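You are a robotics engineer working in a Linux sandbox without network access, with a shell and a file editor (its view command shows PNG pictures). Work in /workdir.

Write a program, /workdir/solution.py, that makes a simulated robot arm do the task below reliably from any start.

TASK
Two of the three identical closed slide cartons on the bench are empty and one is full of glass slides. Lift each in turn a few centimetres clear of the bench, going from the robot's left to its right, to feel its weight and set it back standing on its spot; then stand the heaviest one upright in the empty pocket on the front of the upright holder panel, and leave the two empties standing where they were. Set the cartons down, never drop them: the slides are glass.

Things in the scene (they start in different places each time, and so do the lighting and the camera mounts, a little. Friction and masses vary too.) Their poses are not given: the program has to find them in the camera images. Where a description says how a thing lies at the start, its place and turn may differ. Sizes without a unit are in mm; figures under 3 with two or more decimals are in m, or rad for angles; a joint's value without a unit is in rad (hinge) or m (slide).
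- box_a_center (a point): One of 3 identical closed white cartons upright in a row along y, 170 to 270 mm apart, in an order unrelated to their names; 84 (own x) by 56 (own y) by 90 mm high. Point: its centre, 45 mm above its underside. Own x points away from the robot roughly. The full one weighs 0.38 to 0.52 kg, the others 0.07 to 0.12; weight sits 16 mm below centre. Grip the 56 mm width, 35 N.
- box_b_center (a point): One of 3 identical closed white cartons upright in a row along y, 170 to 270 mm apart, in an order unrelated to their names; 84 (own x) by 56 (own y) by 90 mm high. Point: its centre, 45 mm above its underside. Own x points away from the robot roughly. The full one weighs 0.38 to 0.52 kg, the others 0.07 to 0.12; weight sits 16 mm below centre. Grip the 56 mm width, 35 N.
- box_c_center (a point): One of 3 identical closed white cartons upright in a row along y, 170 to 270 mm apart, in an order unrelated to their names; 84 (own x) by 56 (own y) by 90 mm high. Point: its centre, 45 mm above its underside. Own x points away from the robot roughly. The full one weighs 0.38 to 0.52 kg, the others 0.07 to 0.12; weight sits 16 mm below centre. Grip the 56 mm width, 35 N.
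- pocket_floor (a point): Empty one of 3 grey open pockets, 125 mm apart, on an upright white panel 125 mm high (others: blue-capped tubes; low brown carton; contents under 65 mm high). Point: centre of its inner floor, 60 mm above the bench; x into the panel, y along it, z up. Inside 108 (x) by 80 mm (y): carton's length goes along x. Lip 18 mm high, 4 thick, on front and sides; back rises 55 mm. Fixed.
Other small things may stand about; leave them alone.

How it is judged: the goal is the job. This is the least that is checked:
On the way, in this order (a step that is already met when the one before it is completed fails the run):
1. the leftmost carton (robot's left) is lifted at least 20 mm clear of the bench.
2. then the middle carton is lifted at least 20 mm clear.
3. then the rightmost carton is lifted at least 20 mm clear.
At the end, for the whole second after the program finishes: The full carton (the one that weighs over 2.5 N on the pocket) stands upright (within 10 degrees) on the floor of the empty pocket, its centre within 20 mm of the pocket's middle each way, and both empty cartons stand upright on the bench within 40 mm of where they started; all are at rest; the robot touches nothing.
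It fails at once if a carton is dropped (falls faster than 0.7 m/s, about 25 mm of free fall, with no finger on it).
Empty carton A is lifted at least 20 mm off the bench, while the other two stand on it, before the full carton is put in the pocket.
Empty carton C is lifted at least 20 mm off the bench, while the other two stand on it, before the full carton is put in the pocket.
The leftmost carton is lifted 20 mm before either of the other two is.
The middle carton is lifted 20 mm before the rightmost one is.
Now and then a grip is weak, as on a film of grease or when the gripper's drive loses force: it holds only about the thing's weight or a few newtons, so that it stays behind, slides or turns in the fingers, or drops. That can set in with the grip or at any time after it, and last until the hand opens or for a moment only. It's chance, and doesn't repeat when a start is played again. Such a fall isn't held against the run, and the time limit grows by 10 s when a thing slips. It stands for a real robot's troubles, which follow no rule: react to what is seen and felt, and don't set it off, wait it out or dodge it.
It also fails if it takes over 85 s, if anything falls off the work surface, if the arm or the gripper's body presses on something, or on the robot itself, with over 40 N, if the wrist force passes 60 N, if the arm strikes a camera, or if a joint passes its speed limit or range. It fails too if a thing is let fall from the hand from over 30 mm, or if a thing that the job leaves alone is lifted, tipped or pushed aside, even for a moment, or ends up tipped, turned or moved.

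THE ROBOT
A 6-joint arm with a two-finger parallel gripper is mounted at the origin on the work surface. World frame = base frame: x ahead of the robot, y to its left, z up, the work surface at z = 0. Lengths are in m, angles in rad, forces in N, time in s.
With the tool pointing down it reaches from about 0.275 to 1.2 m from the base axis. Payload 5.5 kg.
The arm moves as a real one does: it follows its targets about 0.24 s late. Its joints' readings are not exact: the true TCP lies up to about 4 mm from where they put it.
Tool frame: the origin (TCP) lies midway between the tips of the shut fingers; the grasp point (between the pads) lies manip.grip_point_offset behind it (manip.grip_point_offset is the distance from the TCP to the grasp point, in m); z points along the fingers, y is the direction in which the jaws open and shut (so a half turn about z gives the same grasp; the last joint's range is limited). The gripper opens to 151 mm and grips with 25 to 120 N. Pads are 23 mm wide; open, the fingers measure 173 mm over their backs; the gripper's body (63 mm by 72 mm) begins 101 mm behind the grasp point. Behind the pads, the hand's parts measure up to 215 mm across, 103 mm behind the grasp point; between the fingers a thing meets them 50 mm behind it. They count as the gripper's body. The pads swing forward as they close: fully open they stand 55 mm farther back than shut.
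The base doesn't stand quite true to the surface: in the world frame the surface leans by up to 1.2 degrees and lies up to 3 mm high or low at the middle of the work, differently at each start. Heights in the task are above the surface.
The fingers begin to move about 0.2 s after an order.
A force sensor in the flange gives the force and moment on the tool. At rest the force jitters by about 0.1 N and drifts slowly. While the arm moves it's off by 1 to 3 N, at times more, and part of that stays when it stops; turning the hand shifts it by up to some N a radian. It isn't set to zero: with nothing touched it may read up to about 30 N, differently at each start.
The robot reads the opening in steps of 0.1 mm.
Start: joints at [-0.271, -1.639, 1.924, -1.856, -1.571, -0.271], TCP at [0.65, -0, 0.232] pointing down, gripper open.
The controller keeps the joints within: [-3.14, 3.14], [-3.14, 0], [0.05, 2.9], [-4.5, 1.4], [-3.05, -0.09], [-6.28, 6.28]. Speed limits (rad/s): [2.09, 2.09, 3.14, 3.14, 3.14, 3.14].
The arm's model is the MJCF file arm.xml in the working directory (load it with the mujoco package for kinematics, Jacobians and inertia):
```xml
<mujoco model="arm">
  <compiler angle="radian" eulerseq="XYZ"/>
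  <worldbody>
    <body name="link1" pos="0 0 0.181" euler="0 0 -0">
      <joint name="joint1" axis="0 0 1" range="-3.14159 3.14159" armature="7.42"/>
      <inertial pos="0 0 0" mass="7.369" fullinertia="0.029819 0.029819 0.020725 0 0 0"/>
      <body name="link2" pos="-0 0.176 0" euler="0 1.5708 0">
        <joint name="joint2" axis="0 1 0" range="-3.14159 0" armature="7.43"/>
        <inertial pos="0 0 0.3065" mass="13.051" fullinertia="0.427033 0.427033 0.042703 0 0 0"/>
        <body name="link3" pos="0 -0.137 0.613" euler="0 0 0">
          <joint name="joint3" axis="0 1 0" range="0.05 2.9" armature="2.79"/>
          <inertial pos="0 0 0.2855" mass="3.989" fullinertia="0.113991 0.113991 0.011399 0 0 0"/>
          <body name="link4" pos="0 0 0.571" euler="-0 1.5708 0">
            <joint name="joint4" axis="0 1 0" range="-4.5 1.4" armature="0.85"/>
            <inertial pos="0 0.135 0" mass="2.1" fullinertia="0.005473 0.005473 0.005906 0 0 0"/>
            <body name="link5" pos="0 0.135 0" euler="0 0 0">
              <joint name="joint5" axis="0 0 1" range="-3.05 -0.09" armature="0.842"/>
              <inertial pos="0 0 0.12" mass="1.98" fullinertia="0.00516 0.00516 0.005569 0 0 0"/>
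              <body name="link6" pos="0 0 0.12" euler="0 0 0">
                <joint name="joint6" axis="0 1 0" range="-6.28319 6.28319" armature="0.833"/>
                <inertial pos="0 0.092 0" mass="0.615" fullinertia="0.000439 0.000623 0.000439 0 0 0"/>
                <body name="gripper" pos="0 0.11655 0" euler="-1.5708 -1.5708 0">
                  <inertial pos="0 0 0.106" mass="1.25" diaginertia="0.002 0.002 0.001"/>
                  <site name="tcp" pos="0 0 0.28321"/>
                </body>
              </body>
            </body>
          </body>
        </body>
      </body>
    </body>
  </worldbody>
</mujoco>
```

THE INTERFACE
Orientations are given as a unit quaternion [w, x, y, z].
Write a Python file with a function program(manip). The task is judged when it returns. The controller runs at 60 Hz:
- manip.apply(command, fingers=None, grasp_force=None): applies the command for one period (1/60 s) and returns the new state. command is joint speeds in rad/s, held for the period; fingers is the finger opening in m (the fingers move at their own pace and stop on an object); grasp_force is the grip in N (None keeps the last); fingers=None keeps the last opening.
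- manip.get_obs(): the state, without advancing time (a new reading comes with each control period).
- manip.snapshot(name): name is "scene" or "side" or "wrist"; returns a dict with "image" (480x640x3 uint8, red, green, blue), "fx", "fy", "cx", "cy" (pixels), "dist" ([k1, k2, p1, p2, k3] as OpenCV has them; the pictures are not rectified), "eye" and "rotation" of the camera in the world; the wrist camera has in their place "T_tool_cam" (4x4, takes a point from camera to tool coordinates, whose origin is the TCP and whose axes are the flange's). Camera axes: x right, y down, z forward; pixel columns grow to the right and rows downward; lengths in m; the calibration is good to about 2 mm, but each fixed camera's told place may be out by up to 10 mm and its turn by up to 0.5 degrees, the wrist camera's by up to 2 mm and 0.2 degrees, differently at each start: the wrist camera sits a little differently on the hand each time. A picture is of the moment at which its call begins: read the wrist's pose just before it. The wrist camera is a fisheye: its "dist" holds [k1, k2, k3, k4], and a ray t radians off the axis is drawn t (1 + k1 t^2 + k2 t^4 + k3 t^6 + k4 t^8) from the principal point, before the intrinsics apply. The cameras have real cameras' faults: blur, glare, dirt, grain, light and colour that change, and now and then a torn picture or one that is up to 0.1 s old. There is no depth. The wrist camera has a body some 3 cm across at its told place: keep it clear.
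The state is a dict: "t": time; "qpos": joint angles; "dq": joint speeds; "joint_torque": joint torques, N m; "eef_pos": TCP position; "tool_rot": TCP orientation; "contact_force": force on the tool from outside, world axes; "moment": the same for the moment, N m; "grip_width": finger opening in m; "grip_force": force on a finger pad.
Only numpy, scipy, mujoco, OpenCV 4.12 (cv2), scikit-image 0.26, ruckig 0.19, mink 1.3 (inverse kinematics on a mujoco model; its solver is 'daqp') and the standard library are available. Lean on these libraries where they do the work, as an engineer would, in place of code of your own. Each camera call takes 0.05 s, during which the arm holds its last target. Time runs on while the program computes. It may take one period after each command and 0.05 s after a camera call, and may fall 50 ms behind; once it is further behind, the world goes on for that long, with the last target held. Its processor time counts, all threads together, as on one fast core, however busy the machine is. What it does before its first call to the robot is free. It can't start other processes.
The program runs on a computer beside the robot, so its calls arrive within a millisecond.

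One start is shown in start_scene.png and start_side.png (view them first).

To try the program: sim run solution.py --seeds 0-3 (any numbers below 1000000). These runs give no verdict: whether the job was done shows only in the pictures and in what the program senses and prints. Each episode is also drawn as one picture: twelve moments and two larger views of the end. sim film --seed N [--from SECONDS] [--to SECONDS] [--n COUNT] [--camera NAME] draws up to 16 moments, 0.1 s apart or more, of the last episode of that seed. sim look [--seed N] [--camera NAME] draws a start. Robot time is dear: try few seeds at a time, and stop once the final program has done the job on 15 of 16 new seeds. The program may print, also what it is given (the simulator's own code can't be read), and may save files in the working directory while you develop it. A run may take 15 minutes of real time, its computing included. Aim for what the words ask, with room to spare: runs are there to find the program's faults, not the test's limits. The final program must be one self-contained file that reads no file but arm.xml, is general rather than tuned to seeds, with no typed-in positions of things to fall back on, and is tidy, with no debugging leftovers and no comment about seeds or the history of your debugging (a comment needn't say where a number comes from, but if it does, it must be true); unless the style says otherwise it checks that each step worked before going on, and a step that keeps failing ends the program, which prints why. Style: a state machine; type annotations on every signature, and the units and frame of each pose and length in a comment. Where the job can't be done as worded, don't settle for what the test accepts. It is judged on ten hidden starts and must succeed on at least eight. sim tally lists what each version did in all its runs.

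View /workdir/start_scene.png

View /workdir/start_side.png

```bash
cd /workdir; ls -la; sim --help; sim run --help; sim look --help; sim film --help; nproc; python -V
```

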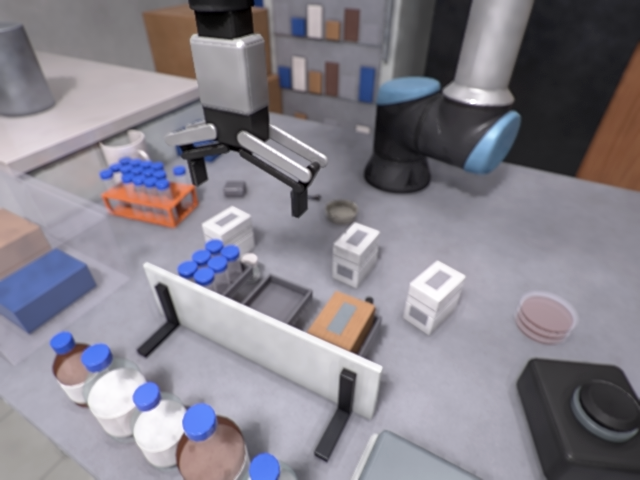

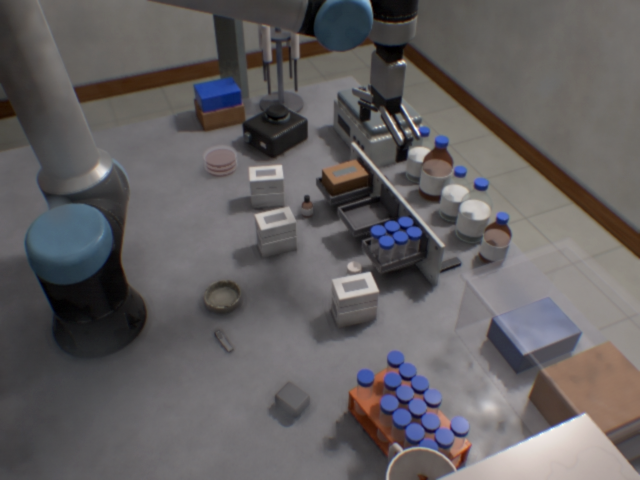

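```text
total 664
drwxr-xr-x  3 agent agent   4096 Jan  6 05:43 .
drwxr-xr-x 23 root  root    4096 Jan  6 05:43 ..
-rw-r--r--  1 agent agent   1917 Jan  1  1970 arm.xml
drwxr-xr-x  2 agent agent   4096 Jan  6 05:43 pics
-rw-r--r--  1 agent agent 335621 Jan  1  1970 start_scene.png
-rw-r--r--  1 agent agent 327529 Jan  1  1970 start_side.png
usage: sim [-h] {run,look,film,tally} ...

positional arguments:
  {run,look,film,tally}

options:
  -h, --help            show this help message and exit
usage: sim run [-h] [--seeds SEEDS] [--film] program

positional arguments:
  program

options:
  -h, --help     show this help message and exit
  --seeds SEEDS
  --film
usage: sim look [-h] [--seed SEED] [--camera CAMERA]

options:
  -h, --help       show this help message and exit
  --seed SEED
  --camera CAMERA
usage: sim film [-h] [--seed SEED] [--from START] [--to STOP] [--n N]
                [--camera CAMERA]

options:
  -h, --help       show this help message and exit
  --seed SEED
  --from START
  --to STOP
  --n N
  --camera CAMERA
4
Python 3.13.15
```

```bash
cd /workdir; for s in 1 2 3; do sim look --seed $s; done; sim look --seed 1 --camera wrist; ls pics; sim tally
```

```text
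picture: /workdir/pics/look_1.png
picture: /workdir/pics/look_2.png
picture: /workdir/pics/look_3.png
picture: /workdir/pics/look_4.png
look_1.png
look_2.png
look_3.png
look_4.png
no runs yet
```

View /workdir/pics/look_1.png

View /workdir/pics/look_2.png

View /workdir/pics/look_3.png

View /workdir/pics/look_4.png

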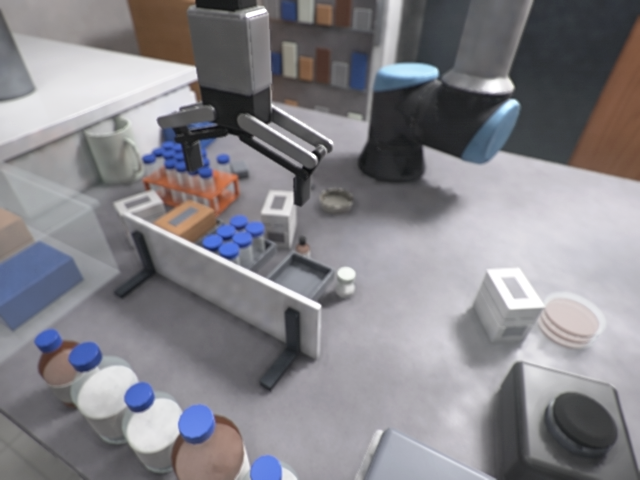

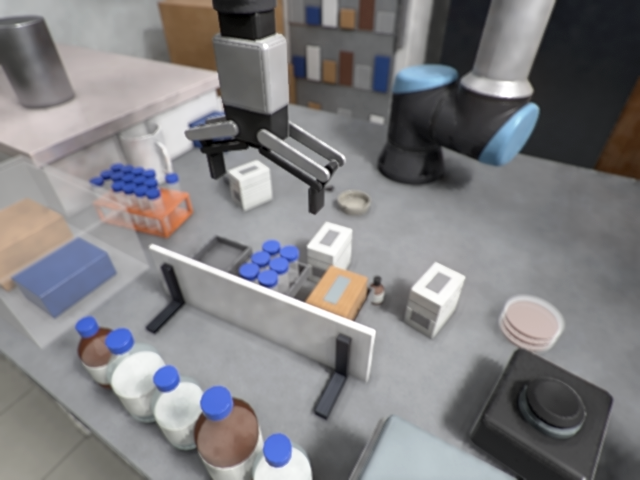

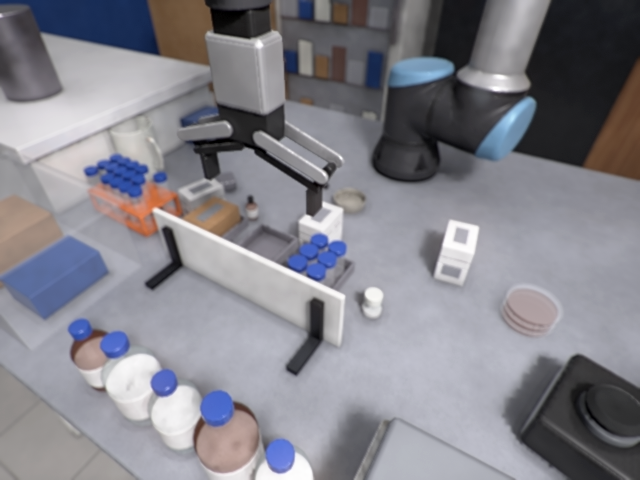

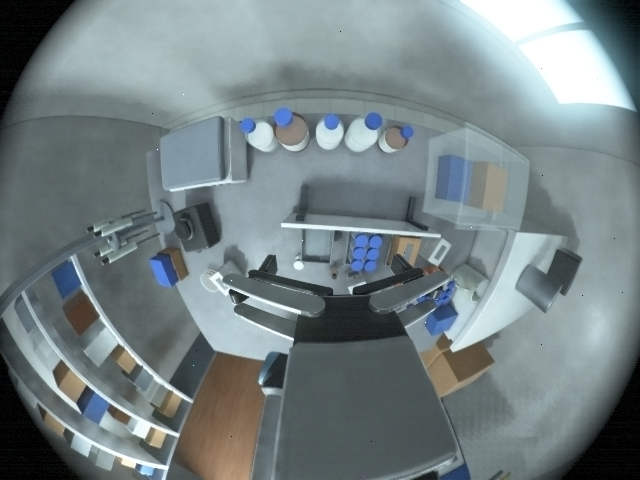

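```bash
cd /workdir; mkdir -p data; cat > probe0.py <<'E'
import numpy as np, pickle, time
def program(manip):
    np.set_printoptions(precision=4,suppress=True)
    o=manip.get_obs(); print(o, manip.grip_point_offset, [a for a in dir(manip) if not a.startswith('_')])
    d={'obs':o}
    for n in ('scene','side','wrist'):
        s=manip.snapshot(n); d[n]=s
        print(n,{k:v for k,v in s.items() if k!='image'})
    pickle.dump(d,open(f'data/p0_{time.time():.3f}.pkl','wb'))
E
sim run probe0.py --seeds 0-1; ls data
```

```text
seed 0: ran (1.45 s)
  peaks (forces smoothed over 0.04 s; joint_speed as a share of its limit): {'wrist_N': 0.03, 'joint_speed': 0.0}
  printed:
    {'t': 0.0, 'qpos': array([-0.271 , -1.6387,  1.9242, -1.8563, -1.5708, -0.271 ]), 'dq': array([ 0.001 , -0.0006, -0.0018, -0.0009, -0.0023,  0.0001]), 'joint_torque': array([ -0.5345, -40.2595, -47.2079,  -4.5515,  -0.0382,   0.006 ]), 'eef_pos': array([ 0.65 , -0.   ,  0.232]), 'tool_rot': array([ 0.,  1.,  0., -0.]), 'contact_force': array([  5.8459,  10.9073, -18.2488]), 'moment': array([ 0.2031, -0.1532, -0.0256]), 'grip_force': 0.0, 'grip_width': 0.15078} 0.018 ['MotionError', 'apply', 'get_obs', 'grip_point_offset', 'snapshot']
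    scene {'fx': 393.66, 'fy': 392.64, 'cx': 311.07, 'cy': 241.75, 'dist': array([-0.0514,  0.0538, -0.0002,  0.0007, -0.0175]), 'eye': array([0.9695, 0.2828, 0.5875]), 'rotation': array([-0.2078,  0.4419,  0.7985, -0.352 ])}
    side {'fx': 606.52, 'fy': 605.8133333333333, 'cx': 315.26, 'cy': 224.84666666666666, 'dist': array([0., 0., 0., 0., 0.]), 'eye': array([ 0.121 , -0.9427,  0.9649]), 'rotation': array([-0.4055,  0.8936, -0.1758,  0.0786])}
    wrist {'fx': 152.5, 'fy': 152.2, 'cx': 320.5, 'cy': 237.15, 'dist': array([ 0.1013, -0.0175,  0.    ,  0.    ]), 'T_tool_cam': array([[ 0.0006, -0.9341, -0.357 ,  0.0987],
           [ 1.    ,  0.0006,  0.0001, -0.0185],
           [ 0.0001, -0.357 ,  0.9341, -0.2226],
           [ 0.    ,  0.    ,  0.    ,  1.    ]])}
seed 1: ran (1.45 s)
  peaks (forces smoothed over 0.04 s; joint_speed as a share of its limit): {'wrist_N': 0.03, 'joint_speed': 0.0}
  printed:
    {'t': 0.0, 'qpos': array([-0.271 , -1.6387,  1.9242, -1.8563, -1.5708, -0.271 ]), 'dq': array([-0.0004,  0.0003, -0.0023,  0.0003,  0.001 ,  0.0018]), 'joint_torque': array([ -0.3063, -39.2453, -47.3919,  -4.5876,   0.0286,   0.0141]), 'eef_pos': array([ 0.65 , -0.   ,  0.232]), 'tool_rot': array([ 0.,  1., -0.,  0.]), 'contact_force': array([  1.5335, -10.6325,  -4.712 ]), 'moment': array([-0.0231,  0.0738, -0.1594]), 'grip_force': 0.0, 'grip_width': 0.15078} 0.018 ['MotionError', 'apply', 'get_obs', 'grip_point_offset', 'snapshot']
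    scene {'fx': 393.66, 'fy': 392.64, 'cx': 311.07, 'cy': 241.75, 'dist': array([-0.0514,  0.0538, -0.0002,  0.0007, -0.0175]), 'eye': array([0.9831, 0.2674, 0.5326]), 'rotation': array([-0.2234,  0.458 ,  0.7793, -0.3646])}
    side {'fx': 606.52, 'fy': 605.8133333333333, 'cx': 315.26, 'cy': 224.84666666666666, 'dist': array([0., 0., 0., 0., 0.]), 'eye': array([ 0.1364, -0.9165,  0.9954]), 'rotation': array([-0.3939,  0.8958, -0.1952,  0.0655])}
    wrist {'fx': 152.5, 'fy': 152.2, 'cx': 320.5, 'cy': 237.15, 'dist': array([ 0.1013, -0.0175,  0.    ,  0.    ]), 'T_tool_cam': array([[ 0.0006, -0.9341, -0.357 ,  0.0987],
           [ 1.    ,  0.0006,  0.0001, -0.0185],
           [ 0.0001, -0.357 ,  0.9341, -0.2226],
           [ 0.    ,  0.    ,  0.    ,  1.    ]])}
2 run
p0_1799215611.091.pkl
p0_1799215612.412.pkl
```

```bash
cd /workdir; cat > base.py <<'E'
from __future__ import annotations
import numpy as np, cv2, mujoco, pickle, time
from scipy.spatial.transform import Rotation as Rot
DT=1/60
def quat(q): return Rot.from_quat(q,scalar_first=True).as_matrix()
def down(yaw): return Rot.from_euler('z',yaw).as_matrix()@np.diag([1.,-1,-1])
class View:
    def __init__(s,shot,obs):
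        s.image=shot['image']; s.shot=shot; s.obs=obs
        s.fish='T_tool_cam' in shot
        if s.fish:
            R=quat(obs['tool_rot']);T=shot['T_tool_cam']
            s.R=R@T[:3,:3]; s.eye=obs['eef_pos']+R@T[:3,3]
        else: s.R=quat(shot['rotation']); s.eye=shot['eye']
    def project(s,P):
        c=(P-s.eye)@s.R; h=s.shot; d=h['dist']
        if s.fish:
            r=np.hypot(c[...,0],c[...,1])+1e-12; t=np.arctan2(r,c[...,2]); t2=t*t
            k=t*(1+t2*(d[0]+t2*(d[1]+t2*(d[2]+t2*d[3]))))/r
            x,y=c[...,0]*k,c[...,1]*k
        else:
            a,b=c[...,0]/c[...,2],c[...,1]/c[...,2]; r2=a*a+b*b
            k=1+r2*(d[0]+r2*(d[1]+r2*d[4]))
            x=a*k+2*d[2]*a*b+d[3]*(r2+2*a*a); y=b*k+d[2]*(r2+2*b*b)+2*d[3]*a*b
        return np.stack([h['fx']*x+h['cx'],h['fy']*y+h['cy']],-1)
    def ortho(s,x0,x1,y0,y1,z,res):
        X,Y=np.meshgrid(np.arange(x1,x0,-res),np.arange(y1,y0,-res),indexing='ij')
        uv=s.project(np.stack([X,Y,np.full_like(X,z)],-1)).astype(np.float32)
        return cv2.remap(s.image,uv,None,cv2.INTER_CUBIC)
class Arm:
    def __init__(s,manip):
        s.manip=manip; s.m=mujoco.MjModel.from_xml_path('arm.xml'); s.d=mujoco.MjData(s.m)
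        s.obs=manip.get_obs(); s.q=s.obs['qpos'].copy(); s.log=[]; s.shots=[]
    def fk(s,q):
        s.d.qpos[:]=q; mujoco.mj_kinematics(s.m,s.d); mujoco.mj_comPos(s.m,s.d)
        return s.d.site_xpos[0].copy(), s.d.site_xmat[0].reshape(3,3).copy()
    def ik(s,p,R):
        q=s.q.copy(); J=np.zeros((6,6))
        for _ in range(2):
            p0,R0=s.fk(q); mujoco.mj_jacSite(s.m,s.d,J[:3],J[3:],0)
            q+=np.linalg.solve(J,np.r_[p-p0,cv2.Rodrigues(R@R0.T)[0].ravel()])
        return q
    def step(s,q=None,**k):
        v=np.zeros(6) if q is None else (q-s.q)/DT
        s.obs=s.manip.apply(v,**k); s.q=s.q+v*DT; s.log.append(dict(s.obs,cmd=s.fk(s.q)[0]))
    def wait(s,T,**k):
        for _ in range(int(T/DT)): s.step(**k)
    def move(s,p,R,T):
        p0,R0=s.fk(s.q); w=Rot.from_matrix(R@R0.T).as_rotvec(); n=int(T/DT)
        for i in range(1,n+1):
            u=i/n; u=u**3*(10-15*u+6*u*u)
            s.step(s.ik(p0+u*(np.array(p)-p0),cv2.Rodrigues(w*u)[0]@R0))
    def snap(s,n,tag=''):
        o=s.manip.get_obs(); s.shots.append((n,tag,s.manip.snapshot(n),o))
E
cat > t.py <<'E'
from base import *
import glob
rows=[]
for f in sorted(glob.glob('data/p0*')):
    d=pickle.load(open(f,'rb'))
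    rows.append(np.hstack([View(d[n],d['obs']).ortho(.25,.85,-.45,.45,.09,.002) for n in('scene','side','wrist')]))
cv2.imwrite('o.png',np.vstack(rows)[...,::-1])
E
python t.py
```

View /workdir/o.png

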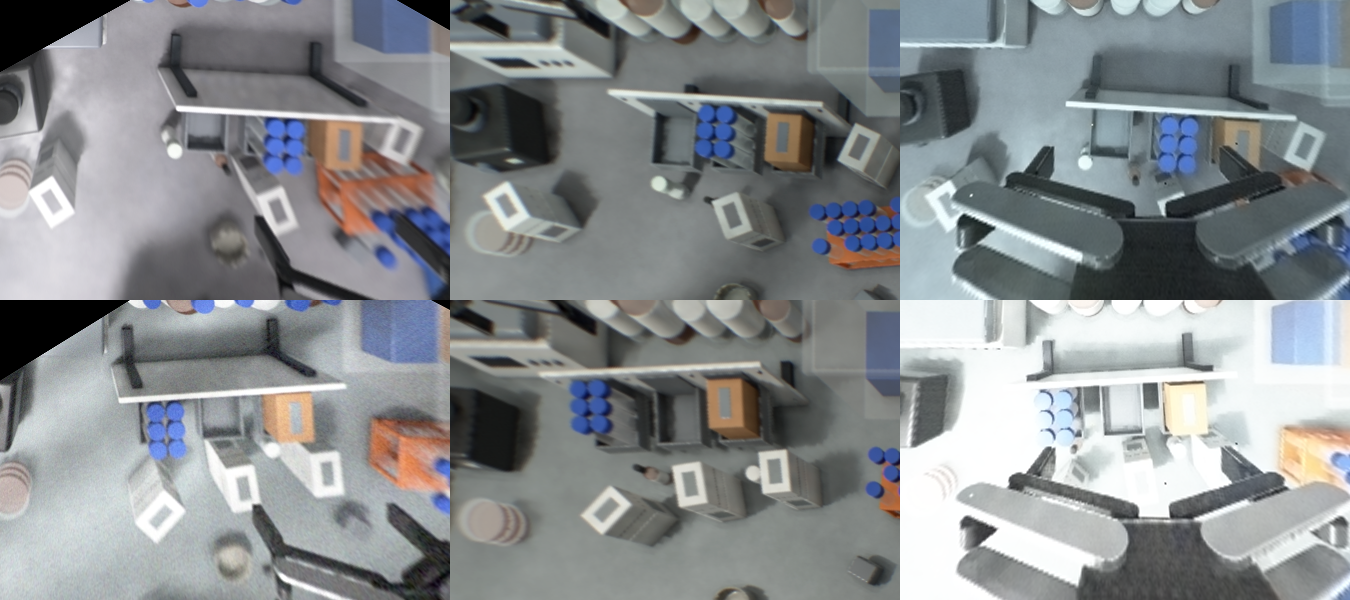

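```bash
cd /workdir; cat base.py - > probe1.py <<'E'
def program(manip):
    a=Arm(manip)
    for n in ('scene','side','wrist'): a.snap(n,'start')
    a.step(fingers=0.09)
    a.move([.50,0,.20],down(0),1.0); a.wait(.5); a.snap('wrist','mid')
    a.move([.35,0,.24],down(0),1.0); a.wait(.5)
    for n in ('scene','side','wrist'): a.snap(n,'survey')
    key='%.4f'%a.shots[0][2]['eye'][0]; print(key)
    pickle.dump((a.shots,a.log),open(f'data/p1_{key}.pkl','wb'))
E
sim run probe1.py --seeds 0-9 | grep -v peaks
cat > t.py <<'E'
from base import *
import glob
rows=[]
for f in sorted(glob.glob('data/p1*')):
    s,l=pickle.load(open(f,'rb'))
    rows.append(np.hstack([View(*s[i][2:]).ortho(.3,.8,-.48,.48,.09,.002) for i in (1,4,3,6)]))
cv2.imwrite('o.png',np.vstack(rows[:5])[...,::-1]);cv2.imwrite('o2.png',np.vstack(rows[5:])[...,::-1])
for o in l[::6]: print('%.2f'%o['t'],o['cmd'].round(4),o['eef_pos'].round(4),o['contact_force'].round(2),o['grip_width'])
E
python t.py
```

View /workdir/o.png

View /workdir/o2.png

```text
seed 0: ran (4.67 s)
  printed:
    0.9695
seed 1: ran (4.67 s)
  printed:
    0.9831
seed 2: ran (4.67 s)
  printed:
    0.9847
seed 3: ran (4.67 s)
  printed:
    0.9765
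seed 4: ran (4.67 s)
  printed:
    0.9907
seed 5: ran (4.67 s)
  printed:
    0.9778
seed 6: ran (4.67 s)
  printed:
    0.9803
seed 7: ran (4.67 s)
  printed:
    0.9554
seed 8: ran (4.67 s)
  printed:
    1.0073
seed 9: ran (4.67 s)
  printed:
    0.9817
seed 0 drawn, picture: /workdir/pics/film_12_0.png
seed 1 drawn, picture: /workdir/pics/film_12_1.png
seed 2 drawn, picture: /workdir/pics/film_12_2.png
seed 3 drawn, picture: /workdir/pics/film_12_3.png
seed 4 drawn, picture: /workdir/pics/film_12_4.png
seed 5 drawn, picture: /workdir/pics/film_12_5.png
seed 6 drawn, picture: /workdir/pics/film_12_6.png
seed 7 drawn, picture: /workdir/pics/film_12_7.png
seed 8 drawn, picture: /workdir/pics/film_12_8.png
seed 9 drawn, picture: /workdir/pics/film_12_9.png
10 run
0.17 [ 0.65  -0.     0.232] [ 0.65  -0.     0.232] [-0.39  0.36  9.21] 0.15078
0.27 [ 0.6487 -0.      0.2317] [ 0.65  -0.     0.232] [-0.26  0.21  9.35] 0.15078
0.37 [ 0.6413 -0.      0.2302] [ 0.6495 -0.      0.2319] [0.61 0.5  9.48] 0.14952000000000001
0.47 [ 0.6256 -0.      0.2268] [ 6.466e-01 -1.000e-04  2.313e-01] [0.75 1.55 9.3 ] 0.138705
0.57 [ 0.6024 -0.      0.2219] [ 6.386e-01 -1.000e-04  2.296e-01] [0.75 1.18 9.39] 0.12432
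0.67 [ 0.575 -0.     0.216] [ 6.244e-01 -2.000e-04  2.268e-01] [ 2.32  0.47 10.93] 0.106575
0.77 [ 0.5476 -0.      0.2102] [ 6.042e-01 -4.000e-04  2.228e-01] [1.53 0.89 8.93] 0.0903
0.87 [ 0.5245 -0.      0.2052] [ 5.803e-01 -5.000e-04  2.180e-01] [1.3  1.48 7.73] 0.08998500000000001
0.97 [ 0.5087 -0.      0.2019] [ 0.556  -0.0006  0.213 ] [-0.51  1.66  8.81] 0.08998500000000001
1.07 [ 0.5013 -0.      0.2003] [ 5.347e-01 -5.000e-04  2.084e-01] [-0.25  0.57  9.02] 0.08998500000000001
1.17 [ 0.5 -0.   0.2] [ 5.190e-01 -3.000e-04  2.048e-01] [-0.04  1.91  8.07] 0.08998500000000001
1.27 [ 0.5 -0.   0.2] [ 5.095e-01 -2.000e-04  2.025e-01] [-0.42  0.86  8.22] 0.08998500000000001
1.37 [ 0.5 -0.   0.2] [ 5.045e-01 -1.000e-04  2.012e-01] [0.17 1.04 9.42] 0.08998500000000001
1.47 [ 0.5 -0.   0.2] [ 0.5021 -0.      0.2006] [-0.2   0.34  9.27] 0.08998500000000001
1.57 [ 0.5 -0.   0.2] [ 0.5009 -0.      0.2003] [0.05 0.65 9.32] 0.08998500000000001
1.67 [ 0.5 -0.   0.2] [ 0.5004 -0.      0.2001] [0.09 0.81 9.38] 0.08998500000000001
1.82 [0.4987 0.     0.2003] [ 0.5001 -0.      0.2   ] [0.15 0.98 9.86] 0.08998500000000001
1.92 [0.4913 0.     0.2023] [ 0.4995 -0.      0.2001] [1.25 1.04 9.28] 0.08998500000000001
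2.02 [0.4755 0.     0.2065] [ 0.4965 -0.      0.2009] [1.15 1.1  8.45] 0.08998500000000001
2.12 [0.4524 0.     0.2127] [ 4.885e-01 -1.000e-04  2.031e-01] [1.2  1.53 8.37] 0.08998500000000001
2.22 [0.425 0.    0.22 ] [ 4.741e-01 -3.000e-04  2.072e-01] [1.43 0.94 9.37] 0.08998500000000001
2.32 [0.3976 0.     0.2273] [ 0.454  -0.0006  0.2129] [ 1.32  0.69 10.35] 0.08998500000000001
2.42 [0.3745 0.     0.2335] [ 0.4302 -0.001   0.2198] [1.61 1.24 8.32] 0.08998500000000001
2.52 [0.3587 0.     0.2377] [ 0.4061 -0.0012  0.2266] [ 0.5  -0.05  8.6 ] 0.08998500000000001
2.62 [0.3513 0.     0.2397] [ 0.3849 -0.0012  0.2321] [-0.52  0.26  8.56] 0.08998500000000001
2.72 [ 0.35 -0.    0.24] [ 0.3692 -0.0009  0.236 ] [-1.77  1.99  9.16] 0.08998500000000001
2.82 [ 0.35 -0.    0.24] [ 0.3596 -0.0006  0.2381] [0.36 0.3  9.32] 0.08998500000000001
2.92 [ 0.35 -0.    0.24] [ 3.546e-01 -3.000e-04  2.392e-01] [-0.04  0.67  8.82] 0.08998500000000001
3.02 [ 0.35 -0.    0.24] [ 3.521e-01 -2.000e-04  2.396e-01] [-0.35  0.04  9.17] 0.08998500000000001
3.12 [ 0.35 -0.    0.24] [ 3.510e-01 -1.000e-04  2.398e-01] [-0.    0.14  9.49] 0.08998500000000001
3.22 [ 0.35 -0.    0.24] [ 0.3505 -0.      0.2399] [-0.02  1.01  9.38] 0.08998500000000001
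```

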